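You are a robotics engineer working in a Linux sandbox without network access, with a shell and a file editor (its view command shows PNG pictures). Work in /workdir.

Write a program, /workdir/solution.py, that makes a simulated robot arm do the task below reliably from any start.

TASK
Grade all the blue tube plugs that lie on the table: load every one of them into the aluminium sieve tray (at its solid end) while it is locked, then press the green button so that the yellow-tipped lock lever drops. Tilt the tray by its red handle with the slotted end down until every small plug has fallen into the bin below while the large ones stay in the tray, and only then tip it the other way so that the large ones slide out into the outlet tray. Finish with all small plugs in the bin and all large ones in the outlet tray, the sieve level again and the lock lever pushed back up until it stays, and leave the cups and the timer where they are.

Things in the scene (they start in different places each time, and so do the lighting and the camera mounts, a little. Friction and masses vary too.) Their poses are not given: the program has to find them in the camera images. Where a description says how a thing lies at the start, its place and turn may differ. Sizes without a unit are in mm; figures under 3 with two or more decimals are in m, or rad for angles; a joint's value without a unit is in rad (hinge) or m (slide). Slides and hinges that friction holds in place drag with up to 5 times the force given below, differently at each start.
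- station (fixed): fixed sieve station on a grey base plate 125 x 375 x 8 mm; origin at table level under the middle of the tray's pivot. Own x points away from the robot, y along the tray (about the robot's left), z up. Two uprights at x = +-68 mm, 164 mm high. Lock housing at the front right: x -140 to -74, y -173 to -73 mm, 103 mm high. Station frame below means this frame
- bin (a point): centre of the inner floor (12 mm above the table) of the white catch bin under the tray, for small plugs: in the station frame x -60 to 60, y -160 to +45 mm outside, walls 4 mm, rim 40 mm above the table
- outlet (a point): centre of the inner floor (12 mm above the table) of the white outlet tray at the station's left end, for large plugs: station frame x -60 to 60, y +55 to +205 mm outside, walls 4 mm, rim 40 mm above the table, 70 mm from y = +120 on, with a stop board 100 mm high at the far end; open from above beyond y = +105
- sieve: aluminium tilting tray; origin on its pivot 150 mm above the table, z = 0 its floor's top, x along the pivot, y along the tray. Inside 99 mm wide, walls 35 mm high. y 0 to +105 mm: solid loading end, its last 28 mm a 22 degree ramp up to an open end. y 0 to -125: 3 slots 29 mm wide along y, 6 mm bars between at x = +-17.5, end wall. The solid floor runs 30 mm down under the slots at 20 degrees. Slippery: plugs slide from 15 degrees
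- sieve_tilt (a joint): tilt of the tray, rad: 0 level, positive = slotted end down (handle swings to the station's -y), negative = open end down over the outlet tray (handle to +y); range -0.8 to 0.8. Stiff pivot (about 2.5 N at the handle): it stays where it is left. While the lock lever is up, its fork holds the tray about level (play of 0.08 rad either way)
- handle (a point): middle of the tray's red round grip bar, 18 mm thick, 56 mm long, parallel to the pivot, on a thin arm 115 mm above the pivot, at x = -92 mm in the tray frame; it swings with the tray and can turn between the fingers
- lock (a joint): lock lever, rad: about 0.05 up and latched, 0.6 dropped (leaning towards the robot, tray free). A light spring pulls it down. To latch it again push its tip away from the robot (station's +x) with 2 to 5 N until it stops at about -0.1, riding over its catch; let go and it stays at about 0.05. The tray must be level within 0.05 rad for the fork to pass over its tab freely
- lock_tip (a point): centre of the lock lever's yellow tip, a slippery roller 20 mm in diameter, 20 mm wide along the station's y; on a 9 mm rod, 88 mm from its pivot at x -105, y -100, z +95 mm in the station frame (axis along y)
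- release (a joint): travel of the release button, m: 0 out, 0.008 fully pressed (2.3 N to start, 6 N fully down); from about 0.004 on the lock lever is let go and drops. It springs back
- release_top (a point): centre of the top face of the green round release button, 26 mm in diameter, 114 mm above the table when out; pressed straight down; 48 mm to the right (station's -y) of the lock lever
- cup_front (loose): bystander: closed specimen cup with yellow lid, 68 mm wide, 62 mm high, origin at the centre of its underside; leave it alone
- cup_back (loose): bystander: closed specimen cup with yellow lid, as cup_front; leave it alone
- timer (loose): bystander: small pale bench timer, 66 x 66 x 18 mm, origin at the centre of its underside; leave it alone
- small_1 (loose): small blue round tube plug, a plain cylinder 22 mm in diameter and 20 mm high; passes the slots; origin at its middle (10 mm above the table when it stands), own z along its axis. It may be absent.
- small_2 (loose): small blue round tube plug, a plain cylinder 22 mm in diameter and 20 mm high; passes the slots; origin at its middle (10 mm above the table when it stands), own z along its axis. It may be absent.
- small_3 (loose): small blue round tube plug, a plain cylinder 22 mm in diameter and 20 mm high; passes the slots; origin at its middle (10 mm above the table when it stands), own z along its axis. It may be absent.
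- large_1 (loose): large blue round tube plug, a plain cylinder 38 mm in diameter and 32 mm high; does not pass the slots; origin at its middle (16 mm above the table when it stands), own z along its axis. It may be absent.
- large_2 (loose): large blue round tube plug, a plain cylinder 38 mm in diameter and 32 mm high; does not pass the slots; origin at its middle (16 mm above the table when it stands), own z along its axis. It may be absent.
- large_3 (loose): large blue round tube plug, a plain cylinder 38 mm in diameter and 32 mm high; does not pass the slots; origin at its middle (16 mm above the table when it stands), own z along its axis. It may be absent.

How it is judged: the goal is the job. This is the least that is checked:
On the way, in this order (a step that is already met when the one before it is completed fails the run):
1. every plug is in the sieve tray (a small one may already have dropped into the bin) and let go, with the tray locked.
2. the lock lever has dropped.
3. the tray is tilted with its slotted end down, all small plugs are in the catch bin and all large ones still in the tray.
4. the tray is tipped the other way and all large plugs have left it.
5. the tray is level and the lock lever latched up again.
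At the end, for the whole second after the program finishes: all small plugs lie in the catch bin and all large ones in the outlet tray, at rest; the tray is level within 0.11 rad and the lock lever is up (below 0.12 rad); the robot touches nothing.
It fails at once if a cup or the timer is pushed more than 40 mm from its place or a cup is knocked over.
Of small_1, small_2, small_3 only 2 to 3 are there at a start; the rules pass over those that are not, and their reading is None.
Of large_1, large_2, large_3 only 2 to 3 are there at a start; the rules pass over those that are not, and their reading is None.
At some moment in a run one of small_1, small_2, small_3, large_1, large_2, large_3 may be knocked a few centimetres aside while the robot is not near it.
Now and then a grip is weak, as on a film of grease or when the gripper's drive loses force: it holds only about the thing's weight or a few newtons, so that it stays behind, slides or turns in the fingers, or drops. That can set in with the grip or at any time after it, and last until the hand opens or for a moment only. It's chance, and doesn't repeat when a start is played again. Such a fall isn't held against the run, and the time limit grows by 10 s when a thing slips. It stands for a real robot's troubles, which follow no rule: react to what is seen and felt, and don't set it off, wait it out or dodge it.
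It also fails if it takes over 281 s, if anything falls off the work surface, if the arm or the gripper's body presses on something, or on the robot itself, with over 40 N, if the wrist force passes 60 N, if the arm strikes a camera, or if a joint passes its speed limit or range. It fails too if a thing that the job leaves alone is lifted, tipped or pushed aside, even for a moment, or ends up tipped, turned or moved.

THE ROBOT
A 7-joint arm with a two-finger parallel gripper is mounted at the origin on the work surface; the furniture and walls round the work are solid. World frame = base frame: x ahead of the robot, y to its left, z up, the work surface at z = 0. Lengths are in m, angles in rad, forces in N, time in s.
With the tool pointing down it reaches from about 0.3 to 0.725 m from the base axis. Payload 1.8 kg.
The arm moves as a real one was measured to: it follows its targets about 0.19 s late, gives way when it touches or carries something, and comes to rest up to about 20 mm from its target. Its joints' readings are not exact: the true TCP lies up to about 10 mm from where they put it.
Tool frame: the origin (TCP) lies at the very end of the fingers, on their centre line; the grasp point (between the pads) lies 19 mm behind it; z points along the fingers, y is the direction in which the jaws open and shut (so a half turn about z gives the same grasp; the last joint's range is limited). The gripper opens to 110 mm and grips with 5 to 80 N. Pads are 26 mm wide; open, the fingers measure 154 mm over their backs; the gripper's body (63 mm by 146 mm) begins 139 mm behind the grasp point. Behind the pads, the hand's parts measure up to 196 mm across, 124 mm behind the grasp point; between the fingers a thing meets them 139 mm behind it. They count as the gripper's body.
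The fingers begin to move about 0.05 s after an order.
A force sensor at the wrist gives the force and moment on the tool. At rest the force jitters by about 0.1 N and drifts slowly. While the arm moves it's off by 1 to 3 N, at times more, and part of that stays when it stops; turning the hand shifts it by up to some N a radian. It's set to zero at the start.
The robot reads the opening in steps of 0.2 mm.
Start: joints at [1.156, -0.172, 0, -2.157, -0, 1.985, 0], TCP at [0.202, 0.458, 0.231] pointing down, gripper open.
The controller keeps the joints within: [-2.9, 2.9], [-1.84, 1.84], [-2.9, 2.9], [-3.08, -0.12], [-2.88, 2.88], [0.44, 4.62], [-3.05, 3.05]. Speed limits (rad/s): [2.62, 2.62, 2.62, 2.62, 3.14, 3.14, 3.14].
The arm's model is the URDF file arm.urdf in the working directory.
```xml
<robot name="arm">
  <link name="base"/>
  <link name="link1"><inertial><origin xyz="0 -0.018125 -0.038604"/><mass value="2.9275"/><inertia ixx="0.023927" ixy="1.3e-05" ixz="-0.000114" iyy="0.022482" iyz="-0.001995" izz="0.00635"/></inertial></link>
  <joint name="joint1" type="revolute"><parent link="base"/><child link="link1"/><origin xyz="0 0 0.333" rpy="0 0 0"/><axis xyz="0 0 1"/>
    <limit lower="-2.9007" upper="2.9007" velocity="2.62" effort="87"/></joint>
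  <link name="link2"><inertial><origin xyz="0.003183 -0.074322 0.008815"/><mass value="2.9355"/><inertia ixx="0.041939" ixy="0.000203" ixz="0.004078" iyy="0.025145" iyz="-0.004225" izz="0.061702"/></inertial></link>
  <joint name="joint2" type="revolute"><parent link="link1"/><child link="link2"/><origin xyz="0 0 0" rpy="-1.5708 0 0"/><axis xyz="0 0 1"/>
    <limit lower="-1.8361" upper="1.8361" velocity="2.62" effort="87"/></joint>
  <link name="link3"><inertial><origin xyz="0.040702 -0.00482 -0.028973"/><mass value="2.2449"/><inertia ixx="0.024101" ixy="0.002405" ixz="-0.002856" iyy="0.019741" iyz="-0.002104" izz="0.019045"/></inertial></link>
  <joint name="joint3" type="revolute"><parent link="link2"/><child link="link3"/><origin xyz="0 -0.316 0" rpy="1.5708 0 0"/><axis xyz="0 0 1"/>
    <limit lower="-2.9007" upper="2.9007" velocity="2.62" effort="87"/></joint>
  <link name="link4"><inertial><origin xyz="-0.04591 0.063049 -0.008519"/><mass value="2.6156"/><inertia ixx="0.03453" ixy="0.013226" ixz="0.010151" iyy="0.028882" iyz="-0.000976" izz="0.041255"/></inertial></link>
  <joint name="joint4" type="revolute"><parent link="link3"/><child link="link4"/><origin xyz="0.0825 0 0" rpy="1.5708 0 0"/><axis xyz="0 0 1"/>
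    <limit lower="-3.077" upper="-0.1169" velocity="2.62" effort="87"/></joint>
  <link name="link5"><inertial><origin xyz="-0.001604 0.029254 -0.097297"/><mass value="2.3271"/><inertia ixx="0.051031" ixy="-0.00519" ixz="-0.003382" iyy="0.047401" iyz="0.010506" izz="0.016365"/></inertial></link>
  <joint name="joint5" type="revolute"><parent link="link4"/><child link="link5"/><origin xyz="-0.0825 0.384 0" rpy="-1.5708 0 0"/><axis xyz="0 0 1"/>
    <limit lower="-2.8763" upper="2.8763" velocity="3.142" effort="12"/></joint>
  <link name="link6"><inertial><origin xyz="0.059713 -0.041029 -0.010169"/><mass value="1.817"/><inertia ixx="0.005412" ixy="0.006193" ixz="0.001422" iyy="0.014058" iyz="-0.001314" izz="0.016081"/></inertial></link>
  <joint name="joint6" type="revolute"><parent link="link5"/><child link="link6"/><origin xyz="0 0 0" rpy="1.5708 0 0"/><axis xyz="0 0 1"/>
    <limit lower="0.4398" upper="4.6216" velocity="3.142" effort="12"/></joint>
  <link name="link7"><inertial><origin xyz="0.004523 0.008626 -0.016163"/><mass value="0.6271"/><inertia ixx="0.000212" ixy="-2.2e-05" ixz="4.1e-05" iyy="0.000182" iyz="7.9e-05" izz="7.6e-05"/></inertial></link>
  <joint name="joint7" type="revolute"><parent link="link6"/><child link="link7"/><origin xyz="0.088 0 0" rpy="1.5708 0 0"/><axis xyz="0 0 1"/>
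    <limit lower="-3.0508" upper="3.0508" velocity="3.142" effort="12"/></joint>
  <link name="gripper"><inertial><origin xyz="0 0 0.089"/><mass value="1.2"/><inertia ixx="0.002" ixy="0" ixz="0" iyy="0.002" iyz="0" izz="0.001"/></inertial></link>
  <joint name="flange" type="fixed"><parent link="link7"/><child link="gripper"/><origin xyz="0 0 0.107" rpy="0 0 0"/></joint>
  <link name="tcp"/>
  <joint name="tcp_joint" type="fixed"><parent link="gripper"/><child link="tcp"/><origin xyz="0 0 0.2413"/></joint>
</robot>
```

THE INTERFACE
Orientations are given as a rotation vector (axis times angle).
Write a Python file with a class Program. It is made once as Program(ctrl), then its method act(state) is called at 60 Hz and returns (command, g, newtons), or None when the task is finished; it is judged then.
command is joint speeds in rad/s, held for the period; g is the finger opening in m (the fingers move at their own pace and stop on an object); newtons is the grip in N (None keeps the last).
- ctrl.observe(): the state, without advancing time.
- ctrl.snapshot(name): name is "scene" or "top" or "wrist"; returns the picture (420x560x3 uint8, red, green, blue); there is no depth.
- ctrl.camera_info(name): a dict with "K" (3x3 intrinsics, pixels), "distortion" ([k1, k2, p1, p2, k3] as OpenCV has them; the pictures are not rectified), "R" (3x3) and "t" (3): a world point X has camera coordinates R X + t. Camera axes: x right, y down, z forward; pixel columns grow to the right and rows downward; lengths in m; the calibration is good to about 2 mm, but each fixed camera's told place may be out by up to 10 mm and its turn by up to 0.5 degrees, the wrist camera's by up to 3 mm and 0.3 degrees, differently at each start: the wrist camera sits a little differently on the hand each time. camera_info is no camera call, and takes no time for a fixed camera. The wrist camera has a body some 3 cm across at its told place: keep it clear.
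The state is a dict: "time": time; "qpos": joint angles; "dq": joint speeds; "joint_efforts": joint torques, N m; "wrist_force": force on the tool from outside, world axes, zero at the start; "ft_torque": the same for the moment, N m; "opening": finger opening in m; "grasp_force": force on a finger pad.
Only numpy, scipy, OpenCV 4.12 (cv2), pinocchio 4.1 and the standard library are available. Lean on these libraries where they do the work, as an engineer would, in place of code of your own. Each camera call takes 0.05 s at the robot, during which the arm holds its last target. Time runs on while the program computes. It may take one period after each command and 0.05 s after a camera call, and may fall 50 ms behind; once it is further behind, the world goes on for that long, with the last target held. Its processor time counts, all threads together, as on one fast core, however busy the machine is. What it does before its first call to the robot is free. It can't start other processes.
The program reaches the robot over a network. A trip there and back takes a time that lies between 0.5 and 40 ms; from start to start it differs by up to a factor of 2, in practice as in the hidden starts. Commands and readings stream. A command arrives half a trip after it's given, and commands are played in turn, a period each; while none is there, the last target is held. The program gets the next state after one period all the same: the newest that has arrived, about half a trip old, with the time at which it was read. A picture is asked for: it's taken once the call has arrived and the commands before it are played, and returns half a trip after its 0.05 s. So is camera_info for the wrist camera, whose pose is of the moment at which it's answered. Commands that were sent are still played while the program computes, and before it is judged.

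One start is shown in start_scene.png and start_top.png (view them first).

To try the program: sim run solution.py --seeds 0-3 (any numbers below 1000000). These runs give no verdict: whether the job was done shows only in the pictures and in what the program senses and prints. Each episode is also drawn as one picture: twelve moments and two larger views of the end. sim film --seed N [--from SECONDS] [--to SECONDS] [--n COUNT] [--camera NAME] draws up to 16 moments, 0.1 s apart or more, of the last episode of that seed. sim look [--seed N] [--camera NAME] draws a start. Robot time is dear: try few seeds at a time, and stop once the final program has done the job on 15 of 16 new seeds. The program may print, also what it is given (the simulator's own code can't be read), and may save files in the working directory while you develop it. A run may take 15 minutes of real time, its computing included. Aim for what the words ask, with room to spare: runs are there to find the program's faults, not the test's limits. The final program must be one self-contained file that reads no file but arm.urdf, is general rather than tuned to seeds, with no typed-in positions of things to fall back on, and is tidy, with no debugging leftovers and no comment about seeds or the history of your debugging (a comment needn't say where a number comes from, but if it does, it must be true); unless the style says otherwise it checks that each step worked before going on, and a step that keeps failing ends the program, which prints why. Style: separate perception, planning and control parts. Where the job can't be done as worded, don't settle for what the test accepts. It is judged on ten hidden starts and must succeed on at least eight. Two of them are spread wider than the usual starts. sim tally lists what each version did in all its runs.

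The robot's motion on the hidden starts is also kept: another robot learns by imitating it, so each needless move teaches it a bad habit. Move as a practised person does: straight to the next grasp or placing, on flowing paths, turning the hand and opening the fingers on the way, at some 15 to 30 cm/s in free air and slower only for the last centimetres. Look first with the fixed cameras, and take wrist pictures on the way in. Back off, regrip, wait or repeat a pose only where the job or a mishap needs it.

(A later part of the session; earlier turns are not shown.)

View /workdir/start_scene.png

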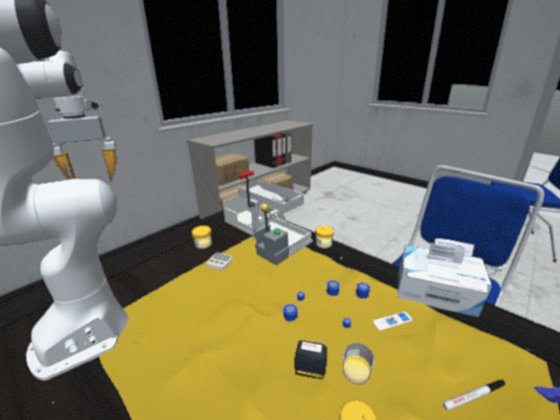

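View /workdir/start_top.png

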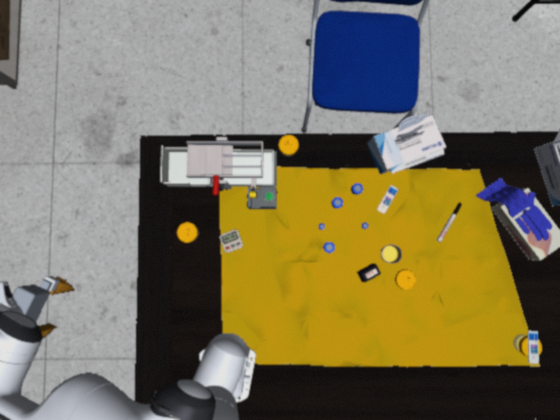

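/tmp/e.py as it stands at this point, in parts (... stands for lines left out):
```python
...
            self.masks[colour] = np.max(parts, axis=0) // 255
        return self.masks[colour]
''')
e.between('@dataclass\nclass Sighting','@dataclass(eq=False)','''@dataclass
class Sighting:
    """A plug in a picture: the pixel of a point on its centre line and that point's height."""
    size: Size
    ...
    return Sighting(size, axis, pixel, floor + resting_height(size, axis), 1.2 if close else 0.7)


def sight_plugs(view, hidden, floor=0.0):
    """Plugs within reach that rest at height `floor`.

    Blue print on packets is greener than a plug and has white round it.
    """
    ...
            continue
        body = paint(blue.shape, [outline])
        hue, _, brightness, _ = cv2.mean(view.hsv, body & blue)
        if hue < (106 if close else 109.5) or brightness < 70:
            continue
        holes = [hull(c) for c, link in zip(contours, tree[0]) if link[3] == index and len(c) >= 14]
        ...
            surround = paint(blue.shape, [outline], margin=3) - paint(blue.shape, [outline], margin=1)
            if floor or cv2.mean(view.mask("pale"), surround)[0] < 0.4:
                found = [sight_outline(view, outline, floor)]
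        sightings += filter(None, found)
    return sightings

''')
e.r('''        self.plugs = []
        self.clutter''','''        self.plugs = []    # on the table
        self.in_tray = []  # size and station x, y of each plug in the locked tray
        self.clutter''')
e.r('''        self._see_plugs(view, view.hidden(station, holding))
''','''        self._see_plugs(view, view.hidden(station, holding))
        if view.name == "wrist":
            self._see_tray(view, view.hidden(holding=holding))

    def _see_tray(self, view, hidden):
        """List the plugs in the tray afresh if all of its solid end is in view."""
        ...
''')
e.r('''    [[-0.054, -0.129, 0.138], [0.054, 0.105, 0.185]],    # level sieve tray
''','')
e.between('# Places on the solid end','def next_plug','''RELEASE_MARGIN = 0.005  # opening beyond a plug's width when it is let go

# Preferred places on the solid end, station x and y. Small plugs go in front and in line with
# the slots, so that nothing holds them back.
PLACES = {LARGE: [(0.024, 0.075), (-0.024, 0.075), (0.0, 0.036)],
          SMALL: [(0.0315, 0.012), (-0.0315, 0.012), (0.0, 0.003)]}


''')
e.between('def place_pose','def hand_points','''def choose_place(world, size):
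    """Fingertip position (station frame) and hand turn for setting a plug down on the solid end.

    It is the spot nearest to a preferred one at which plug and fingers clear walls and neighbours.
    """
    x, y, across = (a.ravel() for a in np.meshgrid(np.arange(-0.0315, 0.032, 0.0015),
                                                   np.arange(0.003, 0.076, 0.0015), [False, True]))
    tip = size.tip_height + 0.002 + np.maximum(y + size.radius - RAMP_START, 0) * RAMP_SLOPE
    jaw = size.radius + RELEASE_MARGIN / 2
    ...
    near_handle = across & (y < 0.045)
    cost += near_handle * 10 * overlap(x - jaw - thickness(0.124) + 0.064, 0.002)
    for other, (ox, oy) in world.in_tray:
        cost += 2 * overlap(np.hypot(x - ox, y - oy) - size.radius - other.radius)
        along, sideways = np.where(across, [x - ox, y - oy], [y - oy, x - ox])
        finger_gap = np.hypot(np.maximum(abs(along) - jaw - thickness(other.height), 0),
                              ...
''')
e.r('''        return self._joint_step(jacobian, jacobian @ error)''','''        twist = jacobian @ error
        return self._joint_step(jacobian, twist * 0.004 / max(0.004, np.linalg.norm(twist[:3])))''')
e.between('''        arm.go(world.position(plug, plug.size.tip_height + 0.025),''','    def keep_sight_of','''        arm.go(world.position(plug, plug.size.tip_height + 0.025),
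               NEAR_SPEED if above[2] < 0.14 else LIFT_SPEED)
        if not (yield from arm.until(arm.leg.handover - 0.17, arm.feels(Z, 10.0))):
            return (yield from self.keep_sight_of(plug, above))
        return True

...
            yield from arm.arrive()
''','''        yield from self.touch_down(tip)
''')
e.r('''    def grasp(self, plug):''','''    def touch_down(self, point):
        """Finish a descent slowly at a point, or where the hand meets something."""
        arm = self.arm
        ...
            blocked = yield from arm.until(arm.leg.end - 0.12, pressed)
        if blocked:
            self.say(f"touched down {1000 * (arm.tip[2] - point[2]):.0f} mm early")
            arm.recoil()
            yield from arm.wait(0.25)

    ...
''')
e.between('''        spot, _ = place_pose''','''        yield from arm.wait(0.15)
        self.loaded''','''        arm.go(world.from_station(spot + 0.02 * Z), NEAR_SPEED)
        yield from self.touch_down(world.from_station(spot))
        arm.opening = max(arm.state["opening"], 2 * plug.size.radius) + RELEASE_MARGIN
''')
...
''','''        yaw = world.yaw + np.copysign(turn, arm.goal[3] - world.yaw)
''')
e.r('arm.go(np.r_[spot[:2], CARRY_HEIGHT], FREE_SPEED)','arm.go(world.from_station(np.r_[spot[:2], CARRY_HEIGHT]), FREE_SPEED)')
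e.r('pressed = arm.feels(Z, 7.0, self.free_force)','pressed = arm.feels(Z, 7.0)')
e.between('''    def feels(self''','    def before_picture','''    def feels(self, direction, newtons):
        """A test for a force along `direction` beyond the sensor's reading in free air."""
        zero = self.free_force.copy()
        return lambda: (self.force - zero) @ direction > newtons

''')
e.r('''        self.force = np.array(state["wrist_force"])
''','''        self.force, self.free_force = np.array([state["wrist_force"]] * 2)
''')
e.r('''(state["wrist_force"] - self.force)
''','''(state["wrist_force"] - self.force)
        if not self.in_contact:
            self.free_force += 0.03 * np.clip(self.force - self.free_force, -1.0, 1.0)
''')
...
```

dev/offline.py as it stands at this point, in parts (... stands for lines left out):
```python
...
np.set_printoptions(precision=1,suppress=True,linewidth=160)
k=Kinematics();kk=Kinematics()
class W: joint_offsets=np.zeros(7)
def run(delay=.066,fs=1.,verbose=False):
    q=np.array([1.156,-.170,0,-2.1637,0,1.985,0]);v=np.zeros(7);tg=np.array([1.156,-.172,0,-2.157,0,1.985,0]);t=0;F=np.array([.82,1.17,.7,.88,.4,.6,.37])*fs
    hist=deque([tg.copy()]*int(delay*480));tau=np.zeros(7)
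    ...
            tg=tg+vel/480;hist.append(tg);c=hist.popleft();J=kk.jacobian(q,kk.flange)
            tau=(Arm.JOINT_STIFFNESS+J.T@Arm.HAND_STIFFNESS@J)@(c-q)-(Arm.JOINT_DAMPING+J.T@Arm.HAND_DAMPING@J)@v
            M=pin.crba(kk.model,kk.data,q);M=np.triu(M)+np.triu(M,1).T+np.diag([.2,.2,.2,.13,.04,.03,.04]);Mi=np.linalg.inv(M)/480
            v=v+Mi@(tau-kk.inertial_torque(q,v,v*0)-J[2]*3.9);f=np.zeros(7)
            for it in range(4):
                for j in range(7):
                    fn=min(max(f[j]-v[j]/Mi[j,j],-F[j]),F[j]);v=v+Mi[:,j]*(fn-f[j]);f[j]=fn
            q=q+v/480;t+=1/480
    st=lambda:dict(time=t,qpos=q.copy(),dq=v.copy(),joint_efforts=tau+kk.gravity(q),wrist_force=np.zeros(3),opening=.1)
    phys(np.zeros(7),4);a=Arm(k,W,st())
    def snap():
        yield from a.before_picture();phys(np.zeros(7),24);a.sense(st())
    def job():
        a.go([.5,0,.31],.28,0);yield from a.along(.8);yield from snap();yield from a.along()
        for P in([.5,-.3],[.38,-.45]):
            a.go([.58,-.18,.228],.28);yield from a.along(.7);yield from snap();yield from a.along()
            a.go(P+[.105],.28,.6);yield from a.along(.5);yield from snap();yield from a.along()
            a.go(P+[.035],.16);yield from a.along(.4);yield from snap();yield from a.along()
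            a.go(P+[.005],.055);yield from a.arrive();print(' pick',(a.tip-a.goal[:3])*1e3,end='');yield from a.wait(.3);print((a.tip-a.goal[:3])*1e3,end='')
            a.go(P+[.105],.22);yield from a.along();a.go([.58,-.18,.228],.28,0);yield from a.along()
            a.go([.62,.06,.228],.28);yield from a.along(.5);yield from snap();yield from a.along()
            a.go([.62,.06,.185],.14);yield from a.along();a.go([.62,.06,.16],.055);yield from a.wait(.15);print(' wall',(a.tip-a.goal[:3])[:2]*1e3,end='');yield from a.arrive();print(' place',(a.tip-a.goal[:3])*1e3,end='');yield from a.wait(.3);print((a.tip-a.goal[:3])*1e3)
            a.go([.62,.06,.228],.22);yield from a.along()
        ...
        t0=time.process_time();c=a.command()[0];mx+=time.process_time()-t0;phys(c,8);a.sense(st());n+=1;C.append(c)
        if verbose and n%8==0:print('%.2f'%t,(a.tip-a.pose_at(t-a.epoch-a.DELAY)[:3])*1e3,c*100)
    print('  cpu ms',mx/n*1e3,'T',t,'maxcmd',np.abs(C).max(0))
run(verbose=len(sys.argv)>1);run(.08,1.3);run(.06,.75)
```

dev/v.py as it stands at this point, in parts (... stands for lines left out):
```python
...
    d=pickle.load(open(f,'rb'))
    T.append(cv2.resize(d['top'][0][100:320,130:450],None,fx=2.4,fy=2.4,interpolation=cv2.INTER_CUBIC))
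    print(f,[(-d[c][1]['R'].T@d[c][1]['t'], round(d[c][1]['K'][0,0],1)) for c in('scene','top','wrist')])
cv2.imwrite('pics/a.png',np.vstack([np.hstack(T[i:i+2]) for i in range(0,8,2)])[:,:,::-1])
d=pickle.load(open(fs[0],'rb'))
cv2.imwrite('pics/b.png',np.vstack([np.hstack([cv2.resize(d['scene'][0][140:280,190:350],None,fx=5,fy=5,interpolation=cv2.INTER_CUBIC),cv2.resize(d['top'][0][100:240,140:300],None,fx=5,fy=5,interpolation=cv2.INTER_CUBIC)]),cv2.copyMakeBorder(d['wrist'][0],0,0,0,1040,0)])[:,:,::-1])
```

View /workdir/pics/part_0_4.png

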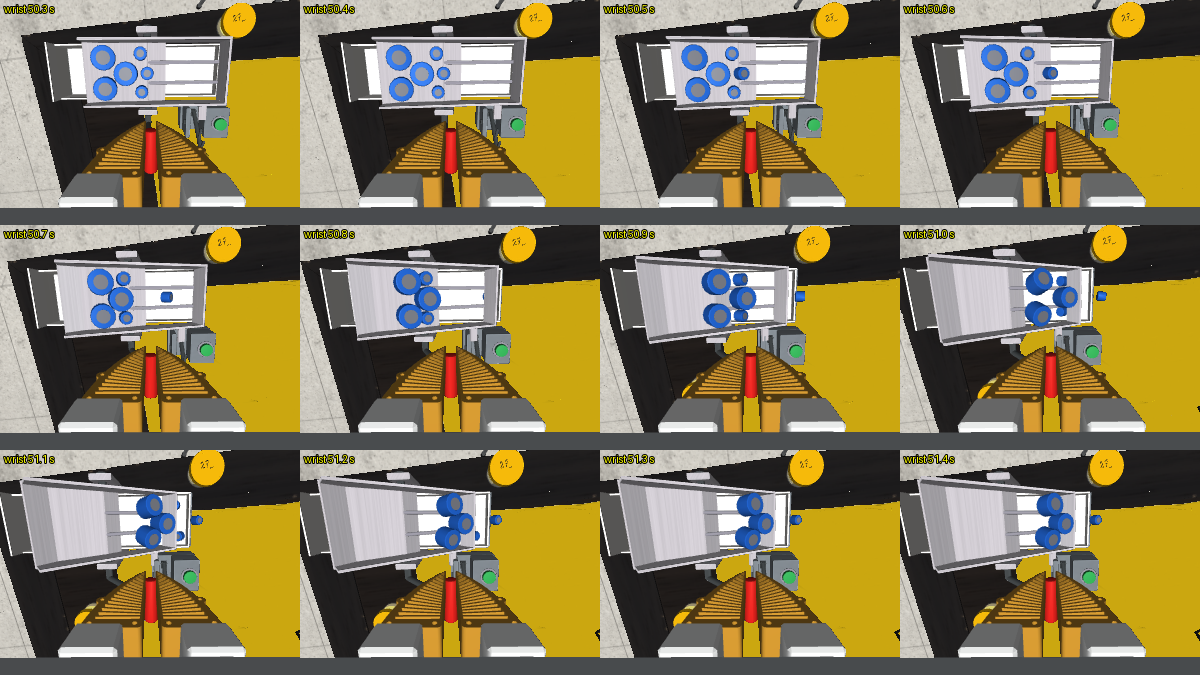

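```bash
cd /workdir; cat > dev/fall.py <<'E'
import numpy as np,itertools
rng=np.random.default_rng(0)
Y0=[3,8,12,20,30,45];RATE=[.12,.25,.4,.6,.9];n=60
g=np.array([(y,r) for y in Y0 for r in RATE for _ in range(n)]);N=len(g)
mu=rng.uniform(.2,.27,N);mub=rng.uniform(.5,1,N);tc=rng.uniform(.004,.012,N)
a,h=.011,.010;k2=(3*a*a+4*h*h)/12
p=-(g[:,0]+rng.normal(0,1,N))*1e-3+1j*(.15+h);v=np.zeros(N,complex);ph=np.zeros(N);w=np.zeros(N)  # x = -station y
dt=2e-4;C=[a+1j*h,a-1j*h,-a+1j*h,-a-1j*h];land=np.full((N,4),np.nan);vmax=np.zeros(N);zmax=np.zeros(N)
cr=lambda r,f:(r.conj()*f).imag;dot=lambda r,f:(r.conj()*f).real
th0=np.where(g[:,0]<6,.02,.14)
for s in range(int(2.4/dt)):
    th=np.minimum(th0+g[:,1]*s*dt,.55);om=np.where(th<.55,-g[:,1],0);R=np.exp(-1j*th);E=np.exp(1j*ph);F=np.full(N,-9.81j);T=np.zeros(N)
    def con(r,nrm,pen,m,tau,moving):
        global F,T
        if not (pen>0).any():return
        vv=v+1j*w*r-(1j*om*(p+r-.15j) if moving else 0);t=1j*nrm
        fn=np.maximum(0,pen/tau**2-2/tau*dot(nrm,vv))/(1+cr(r,nrm)**2/k2)*(pen>0)
        ft=np.clip(-dot(t,vv)*600/(1+cr(r,t)**2/k2),-m*fn,m*fn);f=fn*nrm+ft*t;F=F+f;T=T+cr(r,f)
    ch=np.exp(-1j*np.radians(20))
    for c in C:
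        r=c*E;P=p+r;L=(P-.15j)/R;M=L/ch
        con(r,1j*R,np.where((L.real<0)&(L.imag>-.004),-L.imag,0),mu,.004,1)
        con(r,1j*R*ch,np.where((L.real>=0)&(M.real<.032)&(M.imag>-.003),-M.imag,0),mu,.004,1)
        con(r,1j+0*R,np.where(P.real<.16,.012,0)-P.imag,mub,tc,0)
        con(r,-1+0*R,np.where((P.imag<.04)&(p.real<.156),np.minimum(P.real-.156,(.04-P.imag)*2),0),mub,tc,0)
    for V,m,tau in((.15j+0*R,mu,.004),(.15j+.032*ch*R,mu,.004),(.156+.04j+0*R,mub,tc)):
        r=V-p;l=r/E;dx,dz=a-abs(l.real),h-abs(l.imag)
        con(r,-E*np.where(dx<dz,np.sign(l.real),1j*np.sign(l.imag)),np.minimum(dx,dz),m,tau,tau is not tc)
    v+=F*dt;w+=T/k2*dt;p+=v*dt;ph+=w*dt
    k=np.isnan(land[:,0])&(p.imag<.027);land[k]=np.c_[p.real*1e3,-np.degrees(ph),-w,v.real][k]
    k=(p.real>.138)&(p.real<.16);vmax[k]=np.maximum(vmax,v.real)[k];zmax[k]=np.maximum(zmax,p.imag)[k]
for i in range(0,N,n):
    s=slice(i,i+n);print(g[i],'land y,pitch,spin,v',np.nanmean(land[s],0).round(2),'sd pitch %.0f'%np.nanstd(land[s,1]),'v at wall %.2f/%.2f'%(vmax[s].mean(),vmax[s].max()),'z %.0f'%(zmax[s].max()*1e3),'out',(p.real[s]>.16).sum())
E
time python3 dev/fall.py
```

```text
[3.   0.12] land y,pitch,spin,v [ 80.64 119.71  10.49   0.33] sd pitch 56 v at wall 0.00/0.00 z 0 out 0
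[3.   0.25] land y,pitch,spin,v [83.27 95.21  8.24  0.37] sd pitch 30 v at wall 0.00/0.00 z 0 out 0
[3.  0.4] land y,pitch,spin,v [83.09 88.16  7.34  0.39] sd pitch 19 v at wall 0.00/0.00 z 0 out 0
[3.  0.6] land y,pitch,spin,v [81.78 81.78  6.42  0.41] sd pitch 3 v at wall 0.00/0.00 z 0 out 0
[3.  0.9] land y,pitch,spin,v [78.17 79.27  5.78  0.41] sd pitch 2 v at wall 0.00/0.00 z 0 out 0
[8.   0.12] land y,pitch,spin,v [85.43 85.68  7.2   0.4 ] sd pitch 1 v at wall 0.00/0.00 z 0 out 0
[8.   0.25] land y,pitch,spin,v [83.97 82.42  6.57  0.41] sd pitch 1 v at wall 0.00/0.00 z 0 out 0
[8.  0.4] land y,pitch,spin,v [82.22 80.56  6.15  0.42] sd pitch 1 v at wall 0.00/0.00 z 0 out 0
[8.  0.6] land y,pitch,spin,v [79.59 78.73  5.69  0.42] sd pitch 0 v at wall 0.00/0.00 z 0 out 0
[8.  0.9] land y,pitch,spin,v [76.   77.53  5.26  0.41] sd pitch 1 v at wall 0.00/0.00 z 0 out 0
[12.    0.12] land y,pitch,spin,v [86.12 84.55  7.05  0.41] sd pitch 0 v at wall 0.00/0.00 z 0 out 0
[12.    0.25] land y,pitch,spin,v [nan nan nan nan] sd pitch nan v at wall 0.00/0.00 z 0 out 0
[12.   0.4] land y,pitch,spin,v [80.01 80.18  5.91  0.41] sd pitch 1 v at wall 0.00/0.00 z 0 out 0
[12.   0.6] land y,pitch,spin,v [83.18 79.32  6.07  0.43] sd pitch 0 v at wall 0.00/0.00 z 0 out 0
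[12.   0.9] land y,pitch,spin,v [76.05 77.23  5.2   0.41] sd pitch 1 v at wall 0.00/0.00 z 0 out 0
[20.    0.12] land y,pitch,spin,v [nan nan nan nan] sd pitch nan v at wall 0.00/0.00 z 0 out 0
[20.    0.25] land y,pitch,spin,v [nan nan nan nan] sd pitch nan v at wall 0.00/0.00 z 0 out 0
[20.   0.4] land y,pitch,spin,v [nan nan nan nan] sd pitch nan v at wall 0.00/0.00 z 0 out 0
[20.   0.6] land y,pitch,spin,v [nan nan nan nan] sd pitch nan v at wall 0.00/0.00 z 0 out 0
[20.   0.9] land y,pitch,spin,v [nan nan nan nan] sd pitch nan v at wall 0.00/0.00 z 0 out 0
[30.    0.12] land y,pitch,spin,v [nan nan nan nan] sd pitch nan v at wall 0.00/0.00 z 0 out 0
[30.    0.25] land y,pitch,spin,v [nan nan nan nan] sd pitch nan v at wall 0.00/0.00 z 0 out 0
[30.   0.4] land y,pitch,spin,v [nan nan nan nan] sd pitch nan v at wall 0.00/0.00 z 0 out 0
[30.   0.6] land y,pitch,spin,v [nan nan nan nan] sd pitch nan v at wall 0.00/0.00 z 0 out 0
[30.   0.9] land y,pitch,spin,v [nan nan nan nan] sd pitch nan v at wall 0.00/0.00 z 0 out 0
[45.    0.12] land y,pitch,spin,v [ 60.85 146.95  17.03   0.4 ] sd pitch 3 v at wall 0.00/0.00 z 0 out 0
[45.    0.25] land y,pitch,spin,v [ 59.02 133.85  15.35   0.41] sd pitch 3 v at wall 0.00/0.00 z 0 out 0
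[45.   0.4] land y,pitch,spin,v [ 58.05 120.63  13.49   0.43] sd pitch 2 v at wall 0.00/0.00 z 0 out 0
[45.   0.6] land y,pitch,spin,v [47.82 82.44  5.24  0.37] sd pitch 11 v at wall 0.00/0.00 z 0 out 0
[45.   0.9] land y,pitch,spin,v [31.79 86.88  4.25  0.23] sd pitch 3 v at wall 0.00/0.00 z 0 out 0
/workdir/dev/fall.py:33: RuntimeWarning: Mean of empty slice
  s=slice(i,i+n);print(g[i],'land y,pitch,spin,v',np.nanmean(land[s],0).round(2),'sd pitch %.0f'%np.nanstd(land[s,1]),'v at wall %.2f/%.2f'%(vmax[s].mean(),vmax[s].max()),'z %.0f'%(zmax[s].max()*1e3),'out',(p.real[s]>.16).sum())
numpy/lib/_nanfunctions_impl.py:2015: RuntimeWarning: Degrees of freedom <= 0 for slice.
  var = nanvar(a, axis=axis, dtype=dtype, out=out, ddof=ddof,

real	0m20.335s
user	0m20.553s
sys	0m0.060s
```

```bash
cd /workdir; cat > /tmp/e.py <<'E'
import sys;sys.path.insert(0,'/workdir/dev')
from ed import Ed
e=Ed()
e.r('''    [[-0.063, -0.166, 0.000], [0.063, 0.210, 0.040]],    # base plate and bin
''','''    [[-0.063, -0.165, 0.000], [0.063, 0.210, 0.008]],    # base plate
    [[-0.060, -0.160, 0.000], [0.060, 0.205, 0.040]],    # bin and outlet tray
''')
e.r('TIP_CORNER = np.array([0.0115, 0.0014])','TIP_CORNER = np.array([0.0108, 0.0014])')
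# ---- perception
e.between('    def hidden(self','    def share','''    def cover(self, solids):
        """Mask of the convex solids, each given by points."""
        return paint(self.image.shape, map(self.outline, solids))

    def blind(self, holding=False):
        """Mask of the picture's border and, for the wrist camera, the fingers and what they hold."""
        fingers = []
        if self.name == "wrist":
            fingers = [finger_points(self.opening, side) @ self.hand.rotation.T
                       + self.hand.translation for side in (-1, 1)]
            if holding:
                fingers = [np.vstack(fingers + [cylinder(self.hand.translation, Z, 0.028, 0.070)])]
        mask = paint(self.image.shape, map(self.outline, fingers), margin=1)
        mask[:2] = mask[-12:] = mask[:, :2] = mask[:, -2:] = 1
        return mask

    def plan_of_plugs(self, corners):
        """Where plugs are seen on a rectangle given by its four corners in turn, at 1 mm a cell."""
        plugs = self.mask("blue").copy()
        contours, _ = cv2.findContours(plugs, cv2.RETR_CCOMP, cv2.CHAIN_APPROX_NONE)
        cv2.drawContours(plugs, contours, -1, 1, cv2.FILLED)
        for contour in contours:  # fill in the grey discs, but not the gaps between plugs
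            if cv2.contourArea(contour) > 0.8 * cv2.contourArea(hull(contour)):
                cv2.fillPoly(plugs, [contour], 1)
        width, height = (round(1000 * np.linalg.norm(corners[i] - corners[0])) for i in (1, 3))
        cells = np.float32([[0, 0], [width, 0], [width, height], [0, height]])
        warp = cv2.getPerspectiveTransform(np.float32(self.project(corners)), cells)
        return cv2.warpPerspective(plugs, warp, (width, height), flags=cv2.INTER_NEAREST)

''')
e.r('''        cv2.drawContours(plugs, contours, -1, 1, cv2.FILLED)
''','')
e.r('''def sight_plugs(view, hidden, floor=0.0):
    """Plugs within reach that rest at height `floor`.
''','''def sight_plugs(view, blind, excluded, floor=0.0):
    """Plugs within reach at height `floor`, clear of the `blind` mask and mostly of `excluded`.
''')
e.between('''        if hue < (106 if''','''        sightings += filter''','''        if hue < 104 or brightness < 70:
            continue
        holes = [hull(c) for c, link in zip(contours, tree[0]) if link[3] == index and len(c) >= 14]
        found = [sight_core(view, hole, floor) for hole in holes
                 if close and view.share(blind, hole) == 0 and view.share(excluded, hole) < 0.5]
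        if (not any(found) and hue > (105.5 if close else 109.5)
                and not cv2.countNonZero(body & blind) and view.share(excluded, outline) < 0.5):
            surround = paint(blue.shape, [outline], margin=3) - paint(blue.shape, [outline], margin=1)
            if floor or cv2.mean(view.mask("pale") & ~excluded, surround)[0] < 0.35:
                found = [sight_outline(view, outline, floor)]
''')
e.r('''@dataclass(eq=False)
class Plug''','''def room(plan):
    """Radius in mm of the largest disc round each cell of a plan that lies wholly on plugs."""
    return cv2.distanceTransform(np.pad(plan, 1), cv2.DIST_L2, 5)[1:-1, 1:-1]


def count_large(plan):
    """Number of large plugs in a plan; those that touch are counted off from the outside in."""
    centres, count = np.argwhere(room(plan) >= 14.5), 0
    while len(centres):
        outermost = centres[np.argmax(np.linalg.norm(centres - centres.mean(axis=0), axis=1))]
        centres, count = centres[np.linalg.norm(centres - outermost, axis=1) > 32], count + 1
    return count


def has_small(plan):
    """Is anything as wide as a small plug left of a plan once the large ones are taken out?"""
    beside_large = cv2.distanceTransform(np.uint8(room(plan) < 15.5), cv2.DIST_L2, 5) > 18
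    return room(plan & beside_large).max() > 6.0


@dataclass(eq=False)
class Plug''')
e.r('''        self.in_tray = []  # size and station x, y of each plug in the locked tray
''','''        self.in_tray = []  # size and station x, y of each plug in the level tray
        self.large_in_tray = 0
''')
e.r('def _see_landmark(self, view, colour, hidden)','def _see_landmark(self, view, colour, blind)')
e.r('and view.share(hidden, blob) == 0','and view.share(blind, blob) == 0')
e.r('"red", view.hidden())','"red", view.blind())')
e.between('    def _add_plug','''            near = view.at_height''','''    def _move_plug(self, view, sighting):
        """Enter a plug in a new place; whatever was believed to be there has gone."""
        place = view.at_height(sighting.pixel, sighting.height)[0, :2]
        gaps = {p: np.linalg.norm(self.x[p.slot] - place) for p in self.plugs}
        self.plugs = [p for p in self.plugs if gaps[p] > 0.8 * (p.size.radius + sighting.size.radius)]
        self.plugs = self.plugs[1 - self.PLUG_SLOTS:]
        slots = (slice(i, i + 2) for i in range(self.FIRST_PLUG, len(self.x), 2))
        newcomer = Plug(sighting.size, sighting.axis,
                        next(s for s in slots if all(s != p.slot for p in self.plugs)))
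        plug = next((p for p in gaps if gaps[p] < 0.012 and p.size is sighting.size), newcomer)
        self._reset(plug.slot, place, 0.1)
        self.plugs.append(plug)
        return plug

    def _see_plugs(self, view, blind, station):
        seen = []
        for sighting in sight_plugs(view, blind, station):
''')
e.r('self._add_plug(view','self._move_plug(view')
e.r('''        if view.name == "wrist" and (seen or self.P[self.STATION, self.STATION].trace() < 0.01):
            self.plugs = [p for p in self.plugs if p in seen or not self._gone(view, p, hidden)]
''','''        if view.name == "wrist":
            self.plugs = [p for p in self.plugs if p in seen or not self._gone(view, p, blind | station)]
''')
e.r('''                and view.share(view.mask("blue"), shape) < 0.1)''','''                and view.share(view.mask("blue"), shape) < 0.1)''')
e.between('    def follow(self','    def map_clutter','''    def see(self, view, holding=False):
        """Take in a picture. `holding` tells that there is something between the fingers."""
        self._begin(view)
        blind = view.blind(holding)
        rollers = [self.from_station(cylinder(roller_point(angle), Y, ROLLER_RADIUS, 2 * ROLLER_RADIUS))
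                   for angle in (LEVER_UP, LEVER_DOWN)]
        self._see_landmark(view, "red", blind)
        self._see_landmark(view, "green", blind | view.cover(rollers))
        tray = self.from_tray(box_corners(TRAY_BOX) - PIVOT, self.tilt)
        fixed = [self.from_station(box_corners(box)) for box in STATION_BOXES[1:]]
        self._see_plugs(view, blind, view.cover([tray] + fixed))
        if view.name == "wrist" and abs(self.tilt) < 0.1:
            self._see_tray(view, blind, 1 - view.cover([tray]))

''')
e.between('    # ---- contents of the sieve','''

# =====''','''    # ---- contents of the sieve and the outlet tray

    def _see_tray(self, view, blind, beside):
        """List the plugs in the tray afresh if all of its solid end is in view."""
        solid_end = view.project(self.from_tray(rectangle(0.04, 0.0, 0.085, 0.02), 0.0))
        in_frame = ((solid_end > 0) & (solid_end < blind.shape[::-1])).all()
        if in_frame and view.share(blind, hull(solid_end)) < 0.01:
            self.in_tray = [(s.size, self.to_station(view.at_height(s.pixel, s.height)[0])[:2])
                            for s in sight_plugs(view, blind, beside, PIVOT[2])]
            self.large_in_tray = max(count_large(self.tray_plan(view, self.tilt)),
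                                     sum(size is LARGE for size, _ in self.in_tray))

    def tray_plan(self, view, tilt):
        return self.aim(view).plan_of_plugs(self.from_tray(rectangle(0.056, -0.131, 0.105, 0.014), tilt))

    def outlet_plan(self, view):
        return self.aim(view).plan_of_plugs(self.from_station(rectangle(0.064, 0.055, 0.21, 0.03)))
''')
e.r('''def finger_points''','''def rectangle(half_width, y0, y1, z):
    return np.array([[-half_width, y0, z], [half_width, y0, z], [half_width, y1, z], [-half_width, y1, z]])


def finger_points''')
# ---- planning
e.r('HANDLE_CLEAR = 0.295 ','HANDLE_CLEAR = 0.305 ')
e.between('# Preferred places','def next_plug','''# Preferred places on the solid end, station x and y. Small plugs go in front and in line with
# the slots, so that nothing holds them back, but not on the very edge: a plug that topples
# slowly into the chute picks up spin and may jump out of the bin.
PLACES = {LARGE: [(0.0255, 0.0765), (-0.0255, 0.0765), (0.0, 0.039)],
          SMALL: [(0.0315, 0.012), (-0.0315, 0.012), (0.0, 0.0075)]}


''')
e.r('np.arange(0.003, 0.076, 0.0015)','np.arange(0.0075, 0.077, 0.0015)')
e.r('''cost += 2 * overlap(np.hypot(x - ox, y - oy) - size.radius - other.radius)''','''cost += 4 * overlap(np.hypot(x - ox, y - oy) - size.radius - other.radius, 0.0025)''')
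e.r('(0.022, 0.0, -0.016)','(0.022, 0.0, -0.019)')
# ---- control
e.r('''        self.in_contact = False  # while set, the arm stays a plain spring
        self.push = np.zeros(3)
''','''        self.in_contact = False  # while set, the integrator rests and the arm is a plain spring
        self.hauling = False     # while set, it pushes back on most of the force that it feels
        self.push, self.haul_trim = np.zeros(3), np.zeros(7)
''')
e.between('        error = np.zeros(7) if','        self.slip = np.clip','''        error = np.zeros(7) if self.in_contact and not self.hauling else self._tracking_error()
        if self.hauling:
            self.push += 0.25 * (0.8 * (self.free_force - self.force) - self.push)
            self.haul_trim += PERIOD * error * 1.5
        else:
            self.push *= 0.8
            self.haul_trim *= 0.8
            pace = np.linalg.norm((poses[2] - poses[0]) * (1, 1, 1, 0.1)) / (2 * step)
            self.trim += PERIOD * error * (0.3 + 2.2 / (1 + (pace / 0.08) ** 2))
''')
e.r('wanted = q + self.trim + np','wanted = q + self.trim + self.haul_trim + np')
# ---- job
e.between('SIEVE_TILT, EMPTY_TILT','ATTEMPTS = 4','''SIEVE_TILT, STEEP_TILT, POUR_TILT, LOOSEN_TILT = 0.5, 0.68, -0.75, -0.32
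TILT_SPEED, SWING_SPEED = 0.45, 0.8  # rad/s while plugs slide, and otherwise
''')
e.between('        self.expected, self.loaded, self.dropped','    def say','''        self.expected, self.loaded = Counter(), Counter()
        self.dropped = False

''')
e.between('        self.survey()\n','    # ---- pictures','''        self.survey()
        yield from self.fly_over_station()
        yield from self.load_all()
        yield from self.unlock()
        yield from self.grip_handle()
        yield from self.sieve_small_plugs()
        in_outlet = yield from self.pour_large_plugs()
        yield from self.lock()
        if in_outlet < self.world.large_in_tray:
            raise Failure(f"only {in_outlet} large plugs are to be seen in the outlet tray")
        self.say("done")

''')
e.r('if in_outlet < self.world.large_in_tray','if in_outlet < self.expected[LARGE]')
e.between('    def load_all','    def travel_to','''    def fly_over_station(self):
        """The way to the plugs leads over the station, which is measured in passing."""
        arm, world = self.arm, self.world
        arm.go(world.from_station((-0.085, 0.0, HANDLE_CLEAR + 0.015)), FREE_SPEED, world.yaw)
        for share in (0.85, 1.0):
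            yield from arm.along(share)
            yield from self.look()

    def load_all(self):
        """Load every plug, and set off for the button once the pictures agree that all are in."""
        arm, world = self.arm, self.world
        for _ in range(ATTEMPTS):
            yield from self.load_known_plugs()
            arm.opening = 0.0
            arm.go(world.from_station((-0.02, -0.06, max(arm.goal[2], CARRY_HEIGHT))), FREE_SPEED)
            arm.turn(world.yaw, arm.leg.duration + 0.4)
            yield from self.look("top")
            yield from arm.along(0.9)
            yield from self.look()
            yield from arm.along()
            if not world.plugs and self.missing():
                yield from self.search()
            if not world.plugs:
                if self.dropped and world.large_in_tray < self.expected[LARGE]:
                    raise Failure("a large plug was dropped and cannot be found")
                if not self.loaded:
                    raise Failure("no plugs were found")
                return
        raise Failure("plugs keep turning up on the table")

    def missing(self):
        small = max(self.loaded[SMALL], sum(size is SMALL for size, _ in self.world.in_tray))
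        return small < self.expected[SMALL] or self.world.large_in_tray < self.expected[LARGE]

    def load_known_plugs(self):
        """Ends with the hand above the station."""
        failures = 0
        while self.world.plugs:
            plug = yield from self.pick()
            if plug is None or not (yield from self.put_in_sieve(plug)):
                failures += 1
                if failures > 2 * ATTEMPTS:
                    raise Failure("plugs keep being missed or dropped")
        if not self.over_station():
            yield from self.travel_to(route(self.world, self.arm.goal[:3])[0])
            yield from self.arm.along()

    def over_station(self):
        x, y, z = self.world.to_station(self.arm.goal[:3])
        return y > -0.17 and abs(x) < 0.1 and z > 0.2

    def pick(self):
        """Fetch the next plug. Returns it with the lift begun, or None with the hand raised."""
        arm, world = self.arm, self.world
        plug = next_plug(world, self.loaded)
        if self.over_station():
            arm.go(route(world, world.position(plug))[0], FREE_SPEED)
            yield from arm.along(0.7)
            yield from self.look()
            yield from arm.along()
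            plug = next_plug(world, self.loaded)
        for _ in range(ATTEMPTS):
            if plug is None:
                return None
            size, place = plug.size, world.position(plug)
            if (yield from self.reach(plug)):
                return (yield from self.grasp(plug))
            self.say(f"the {size.name} plug is no longer where it was")
            plug = min(world.plugs, default=None,
                       key=lambda p: (p.size is not size, np.linalg.norm(world.position(p) - place)))
        return None

''')
e.r('def travel_to(self, above, yaw):','def travel_to(self, above, yaw=None):')
e.r('> -0.18 and np.linalg','> -0.17 and np.linalg')
e.r('self.travel_to(gate, None)','self.travel_to(gate)')
e.s=e.s.replace('keep_sight_of(plug, above)','keep_sight_of(plug)')
e.between('    def keep_sight_of','        arm.brake()','''    def keep_sight_of(self, plug):
        arm, world = self.arm, self.world
        yield from self.look()
        if plug in world.plugs:
            arm.steer(world.position(plug))
            return True
''')
e.r('def touch_down(self, point):','def touch_down(self, point, lost=lambda: False):')
e.between('        pressed = arm.feels(Z, 7.0)','            arm.recoil()','''        pressed = arm.feels(Z, 7.0)

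        def stop():
            return pressed() or lost()

        stopped = yield from arm.along(stop=stop)
        if not stopped:
            arm.go(point, TOUCH_SPEED)
            stopped = yield from arm.until(arm.leg.end - 0.12, stop)
        if stopped:
            self.say(f"{'lost the plug' if lost() else 'touched down'} "
                     f"{1000 * (arm.tip[2] - point[2]):.0f} mm early")
''')
e.r('self.touch_down(world.from_station(spot))','self.touch_down(world.from_station(spot), lost)')
e.r('plug.size.height - 0.005 <','plug.size.height - 0.008 <')
e.r('self.dropped[plug.size] += 1','self.dropped = True')
e.between('    def search(self)','class Program','''    def search(self):
        """Look round the station for a plug that is unaccounted for, and last into the tray."""
        arm, world = self.arm, self.world
        self.say("a plug is unaccounted for: looking round the station")
        arm.opening = 0.1
        arm.go(np.r_[arm.goal[:2], HANDLE_CLEAR], LIFT_SPEED)
        yield from arm.along()
        for x, y in ((-0.02, -0.26), (-0.22, -0.17), (-0.16, 0.14), (-0.05, -0.02)):
            arm.go(world.from_station((x, y, HANDLE_CLEAR)), FREE_SPEED)
            yield from arm.along()
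            yield from self.look("top")
            yield from self.look()
            if world.plugs:
                return

    # ---- lock

    def unlock(self):
        arm, world = self.arm, self.world
        arm.opening = 0.0
        arm.go(np.r_[world.from_station(BUTTON_TOP)[:2], arm.goal[2]], FREE_SPEED)
        yield from arm.until(max(stroke.handover for stroke in arm.strokes))
        for attempt in range(ATTEMPTS):
            button = world.from_station(BUTTON_TOP)
            arm.go(button + 0.018 * Z, LIFT_SPEED)
            yield from arm.along()
            arm.go(button - 0.04 * Z, TOUCH_SPEED)
            yield from arm.wait(0.4)
            arm.in_contact = True
            yielding, solid = arm.feels(Z, 3.5 + 2 * attempt), arm.feels(Z, 9.0 + 2 * attempt)
            yield from arm.arrive(lambda: solid() or (yielding() and arm.tip[2] < button[2] - 0.006))
            arm.halt()
            yield from arm.wait(0.15)
            arm.go(button + 0.09 * Z, LIFT_SPEED)
            yield from arm.along(0.8)
            arm.in_contact = False
            dropped = not world.lever_is_up((yield from self.picture("scene")))
            yield from arm.along()
            if dropped:
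                self.say("the lock lever has dropped")
                x, y, _ = handle_point(0.0)
                arm.go(world.from_station((x, y - 0.055, HANDLE_CLEAR - 0.005)), FREE_SPEED)
                yield from arm.along()
                return
        raise Failure("the lock lever does not drop")

    def lock(self):
        """From holding the level tray to standing clear of the latched lever."""
        arm, world = self.arm, self.world
        for attempt in range(ATTEMPTS):
            if attempt:
                yield from self.grip_handle()
                yield from self.swing(0.0, TILT_SPEED)
            yield from self.release_handle()
            arm.go(handle_grip(world, 0.0) - 0.09 * world.direction(X), LIFT_SPEED)
            yield from arm.along(0.9)
            world.see_handle((yield from self.picture()))
            yield from arm.along()
            if abs(world.tilt) > 0.04:
                self.say(f"the sieve is {world.tilt:.2f} rad off level")
            elif (yield from self.latch()):
                self.say(f"the sieve is locked, {world.tilt:.3f} rad off level")
                return
        raise Failure("the lock lever does not latch")

    def latch(self):
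        """Push the roller home with the side of the shut fingers; True if the lever stays up."""
        arm, world = self.arm, self.world
        height = roller_point(LEVER_DOWN)[2] - 0.012

        def behind(angle, gap, z=height):
            x, y, _ = roller_point(angle)
            return world.from_station((x - ROLLER_RADIUS - TIP_CORNER[0] - gap, y, z))

        def home():
            return (arm.tip - behind(LEVER_STOP, 0.004)) @ world.direction(X) > 0

        arm.go(behind(LEVER_DOWN, 0.022, height + 0.01), FREE_SPEED)
        yield from arm.along(0.5)
        arm.opening = 0.0
        yield from arm.along()
        arm.go(behind(LEVER_DOWN, 0.008), 0.1)
        yield from arm.along()
        arm.in_contact = True
        resists, jammed = (arm.feels(world.direction(-X), newtons) for newtons in (3.0, 8.0))
        arm.go(behind(LEVER_UP, 0.012), 0.1)
        if not (yield from arm.along(stop=jammed)):
            arm.go(behind(LEVER_STOP, -0.03), 0.04)
            yield from arm.arrive(lambda: jammed() or (resists() and home()))
        arm.halt()
        arm.go(behind(LEVER_UP, 0.015, height + 0.005), NEAR_SPEED)
        yield from arm.along()
        arm.go(behind(LEVER_UP, 0.035, CARRY_HEIGHT), LIFT_SPEED)
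        yield from arm.along()
        arm.in_contact = False
        yield from arm.arrive()
        return world.lever_is_up(self.snapshot("scene"))

    # ---- handle

    def grip_handle(self):
        arm, world = self.arm, self.world
        for _ in range(ATTEMPTS):
            arm.opening = 0.06
            if arm.goal[2] < HANDLE_CLEAR - 0.01:
                arm.go(np.r_[arm.goal[:2], HANDLE_CLEAR], LIFT_SPEED)
                yield from arm.along()
                world.expect_tilt(world.tilt, 0.2)
                world.see_handle((yield from self.picture("scene")))
                world.see_handle((yield from self.picture()))
            arm.go(np.r_[handle_grip(world, world.tilt)[:2], HANDLE_CLEAR], FREE_SPEED, world.yaw)
            yield from arm.along()
            arm.go(handle_grip(world, world.tilt), NEAR_SPEED)
            if (yield from arm.until(arm.leg.end - 0.1, arm.feels(Z, 9.0))):
                arm.recoil()
                continue
            arm.in_contact = True
            yield from self.close_fingers(30.0)
            if self.holds_handle():
                return
            arm.in_contact = False
        raise Failure("the handle cannot be gripped")

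    def holds_handle(self):
        return 0.007 < self.arm.state["opening"] < 0.026

    def felt_tilt(self):
        return np.arcsin(np.clip(-self.world.to_station(self.arm.tip)[1] / HANDLE[2], -1, 1))

    def release_handle(self):
        arm = self.arm
        arm.hauling = False
        yield from arm.wait(0.15)
        arm.opening = 0.06
        yield from arm.wait(0.15)
        arm.in_contact = False
        self.world.expect_tilt(self.felt_tilt(), 0.1)

    def swing(self, tilt, speed, carry_on=False):
        """Tilt the tray by its handle. With `carry_on` it returns in time to blend into the next swing."""
        arm, world = self.arm, self.world
        for _ in range(ATTEMPTS):
            start, origin = world.tilt, handle_grip(world, world.tilt)
            arm.hauling = True
            arm.trace(lambda s, a=start, o=origin: handle_grip(world, a + s * (tilt - a)) - o,
                      abs(tilt - start) / speed)

            def slipped():
                return not self.holds_handle()

            def there():
                return np.sign(tilt - start) * (tilt - self.felt_tilt()) < 0.015

            yield from arm.until(arm.leg.handover - 0.1 if carry_on else arm.leg.end - 0.1, slipped)
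            if not carry_on:
                yield from arm.wait(2.0, lambda: slipped() or there())
                arm.hauling = False
            if not slipped() and (carry_on or there()):
                world.expect_tilt(tilt, 0.02)
                return
            self.say("the handle does not follow the hand: gripping it again")
            arm.recoil()
            yield from self.release_handle()
            yield from self.grip_handle()
        raise Failure("the sieve cannot be tilted")

    # ---- grading

    def look_into_tray(self):
        """A wrist picture taken while holding the handle, and the plan of the plugs in the tray."""
        yield from self.arm.before_picture()
        tilt = self.felt_tilt()
        view = self.snapshot("wrist")
        return view, self.world.tray_plan(view, tilt)

    def gather_spilt_plugs(self):
        """Put plugs that have jumped on to the table back into the level sieve."""
        self.say("a plug has jumped out: putting it back into the sieve")
        yield from self.swing(0.0, SWING_SPEED)
        yield from self.look(holding=True)
        yield from self.release_handle()
        self.arm.go(np.r_[self.arm.goal[:2], HANDLE_CLEAR + 0.01], LIFT_SPEED)
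        yield from self.arm.along()
        yield from self.load_known_plugs()
        yield from self.grip_handle()

    def sieve_small_plugs(self):
        """Ends with the tray on its way back towards level."""
        arm, world = self.arm, self.world
        tilt = SIEVE_TILT
        for _ in range(ATTEMPTS + 1):
            yield from self.swing(tilt, TILT_SPEED)
            yield from arm.wait(0.45)
            view, steep = yield from self.look_into_tray()
            world.see(view, holding=True)
            yield from self.swing(0.05, SWING_SPEED, carry_on=True)
            _, shallow = yield from self.look_into_tray()
            yield from self.look("top")
            if world.plugs:
                yield from self.gather_spilt_plugs()
            elif has_small(steep & shallow):  # what lies in the bin shifts from one plan to the other
                self.say("a small plug is still in the tray")
                yield from self.swing(LOOSEN_TILT, SWING_SPEED)
                yield from arm.wait(0.3)
                tilt = STEEP_TILT
            else:
                self.say("the small plugs have gone through")
                return
        raise Failure("a small plug will not go into the bin")

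    def pour_large_plugs(self):
        """Ends with the tray level. Returns the number of plugs seen in the outlet tray."""
        arm, world = self.arm, self.world
        for attempt in range(ATTEMPTS + 1):
            yield from self.swing(POUR_TILT, SWING_SPEED if attempt % 2 else TILT_SPEED)
            for _ in range(4):
                view, plan = yield from self.look_into_tray()
                if not count_large(plan):
                    break
                yield from arm.wait(0.25)
            yield from self.swing(-0.45, SWING_SPEED, carry_on=True)
            view, _ = yield from self.look_into_tray()
            in_outlet = count_large(world.outlet_plan(view))
            yield from self.swing(0.0, SWING_SPEED)
            view = self.snapshot("wrist")
            world.see(view, holding=True)
            if world.plugs:
                yield from self.gather_spilt_plugs()
            elif count_large(world.tray_plan(view, 0.0)):
                self.say("a large plug is still in the tray")
                yield from self.swing(-LOOSEN_TILT, SWING_SPEED)
            else:
                self.say("the large plugs have slid out")
                return in_outlet
        raise Failure("a large plug will not go into the outlet tray")


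''')
e.save()
E
python3 /tmp/e.py; sed -i 's/,drag=self.job.drag//' dev/hook.txt; sed -i "s/ drag %.1f'/'/; s/,l\['drag'\])/),l['push']/" dev/tr.py
python3 - <<'E'
s=open('/workdir/dev/offline.py').read()
s=s.replace("def run(delay=.066,fs=1.,verbose=False):","def run(delay=.066,fs=1.,drag=12.5):\n    verbose=False;hold=[None,0.]")
s=s.replace("            v=v+Mi@(tau-","""            ext=0
            if hold[0] is not None:
                y=kk.pose(q).translation[1];Jy=kk.jacobian(q)[1];hold[0]=np.clip(hold[0],y-drag/15000,y+drag/15000);hold[1]=np.clip(15000*(hold[0]-y)-60*Jy@v,-drag,drag);ext=Jy*hold[1]
            v=v+Mi@(ext+tau-""").replace("wrist_force=np.zeros(3)","wrist_force=np.array([0,hold[1],0])")
a=s.index("    def job");b=s.index("    n=0;mx")
s=s[:a]+'''    def job():
        a.go([.53,0,.246],.28,0);yield from a.arrive();yield from a.wait(.3);hold[0]=a.tip[1];a.in_contact=True;th=0
        for g,sp,co in((.5,.45,0),(.05,.8,1),(-.75,.45,0),(-.45,.8,1),(0,.8,0)):
            a.hauling=True;a.trace(lambda s,th=th,g=g:handle_point(th+s*(g-th))-handle_point(th),abs(g-th)/sp);o=[];felt=lambda:np.arcsin(-a.tip[1]/.115);t0=t
            while a.clock<(a.leg.handover if co else a.leg.end-.1) or (not co and np.sign(g-th)*(g-felt())>.015 and a.clock<a.leg.end+2): o.append(felt());yield
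            if not co:
                a.hauling=False;yield from a.wait(.4)
            print(g,'T%.2f'%(t-t0),'end %.3f'%felt(),np.round(np.array(o[::6])*100).astype(int));th=g
'''+s[b:]
s=s[:s.index("run(verbose")]+"run();run(drag=2.5);run(.08,1.3,7)"
open('/workdir/dev/offline2.py','w').write(s)
E
python3 dev/offline2.py; python3 dev/surv.py | grep -c found
cat > /tmp/c.py <<'E'
import sys;sys.path.insert(0,'dev')
from lib import *
import time
ims=[]
for pid,ts in((1502,(38.8,43.2,45.5,46.9,48.2,50.6,52.5)),(1503,(45.2,49.5,51.8,53.2,54.4,56.8,58.6))):
  L=load(pid);P=[]
  for t in ts:
    p=min(L['pics'],key=lambda p:abs(p['t']-t)+(p['name']!='wrist'));w,v=world(L,p);th=p['felt'] if t!=ts[0] else 0
    w.x[28]=th;pl=w.tray_plan(v,th);P.append(pl);o=w.outlet_plan(v);w.see(v,t!=ts[0])
    print(pid,t,'%.2f'%th,count_large(pl),has_small(pl),'outlet',count_large(o),[(q.size.name,q.axis,w.to_station(w.position(q))*1e3) for q in w.plugs],w.large_in_tray)
    ims.append(np.dstack([np.pad(pl*255,3,constant_values=99)]*3))
  print(has_small(P[2]&P[3]));ims.append(np.dstack([np.pad((P[2]&P[3])*255,3,constant_values=99)]*3))
sheet(ims,8,'pics/a.png')
w.in_tray=[]
for s in (LARGE,LARGE,SMALL,SMALL,SMALL,LARGE):
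    p,a=choose_place(w,s);print(p*1e3,a);w.in_tray.append((s,p[:2]-(0,.005*(p[1]>.06))))
E
python3 /tmp/c.py
```

View /workdir/pics/a.png

```text
0.5 T2.30 end 0.480 [-1 -1  0  0  0  0  1  5 12 20 27 32 37 41 45 46 47 48 48]
0.05 T0.57 end 0.465 [48 48 48 48 48 47]
-0.75 T2.55 end -0.734 [ 47  40  27  15   7   1  -4  -8 -13 -18 -23 -28 -33 -38 -43 -48 -52 -57 -62 -67 -71 -73]
-0.45 T0.38 end -0.730 [-73 -73 -73 -73]
0 T2.10 end -0.019 [-73 -73 -72 -65 -52 -38 -27 -17 -10  -6  -5  -4  -4  -3  -3  -2  -2]
  cpu ms 0.5694033198127979 T 10.69166666666622 maxcmd [0.7 0.7 0.2 1.  0.6 0.9 0.4]
0.5 T1.88 end 0.496 [-1 -1  0  0  3  7 13 18 23 28 32 36 41 45 48]
0.05 T0.57 end 0.314 [50 50 50 49 46 38]
-0.75 T2.55 end -0.745 [ 31  21  12   5   0  -4  -9 -13 -17 -22 -27 -31 -36 -40 -45 -49 -54 -58 -63 -67 -71 -74]
-0.45 T0.38 end -0.728 [-74 -74 -74 -74]
0 T1.33 end -0.006 [-73 -65 -55 -45 -36 -27 -20 -12  -6  -2]
  cpu ms 0.579708808771935 T 9.508333333332954 maxcmd [0.7 0.7 0.1 1.  0.1 0.9 0.4]
0.5 T1.93 end 0.487 [ 1  1  1  1  2  2  3  8 15 23 29 34 38 43 46 48]
0.05 T0.57 end 0.430 [49 49 49 49 48 47]
-0.75 T2.55 end -0.746 [ 43  33  21  11   4  -1  -5 -10 -15 -20 -25 -29 -34 -39 -44 -48 -53 -57 -62 -67 -71 -74]
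-0.45 T0.38 end -0.741 [-75 -75 -75 -74]
0 T1.42 end -0.014 [-74 -73 -66 -54 -43 -32 -23 -15  -8  -3]
  cpu ms 0.652696747404842 T 9.64166666666628 maxcmd [0.7 0.7 0.1 1.  0.3 0.9 0.4]
8
1502 38.8 0.00 3 True outlet 9 [] 3
1502 43.2 -0.01 3 True outlet 2 [] 3
1502 45.5 0.70 4 False outlet 0 [] 0
1502 46.9 0.17 3 False outlet 0 [] 0
1502 48.2 0.00 3 False outlet 0 [] 3
1502 50.6 -0.83 0 True outlet 3 [] 0
1502 52.5 0.03 0 True outlet 2 [] 0
False
1503 45.2 0.00 3 True outlet 9 [] 3
1503 49.5 -0.01 3 True outlet 3 [] 3
1503 51.8 0.69 3 False outlet 0 [('small', array([0., 0., 1.]), array([   2.6, -185. ,    0. ]))] 0
1503 53.2 0.18 3 False outlet 0 [] 0
1503 54.4 0.00 3 False outlet 0 [] 3
1503 56.8 -0.82 0 False outlet 3 [] 0
1503 58.6 0.02 0 True outlet 2 [] 0
False
[ 25.5  76.5 175.5] 0.0
[-25.5  76.5 175.5] 0.0
[ 31.5  12.  157. ] 0.0
[-31.5  12.  157. ] 0.0
[  0.    7.5 157. ] 0.0
[  0.  39. 168.] 1.5707963267948966
```

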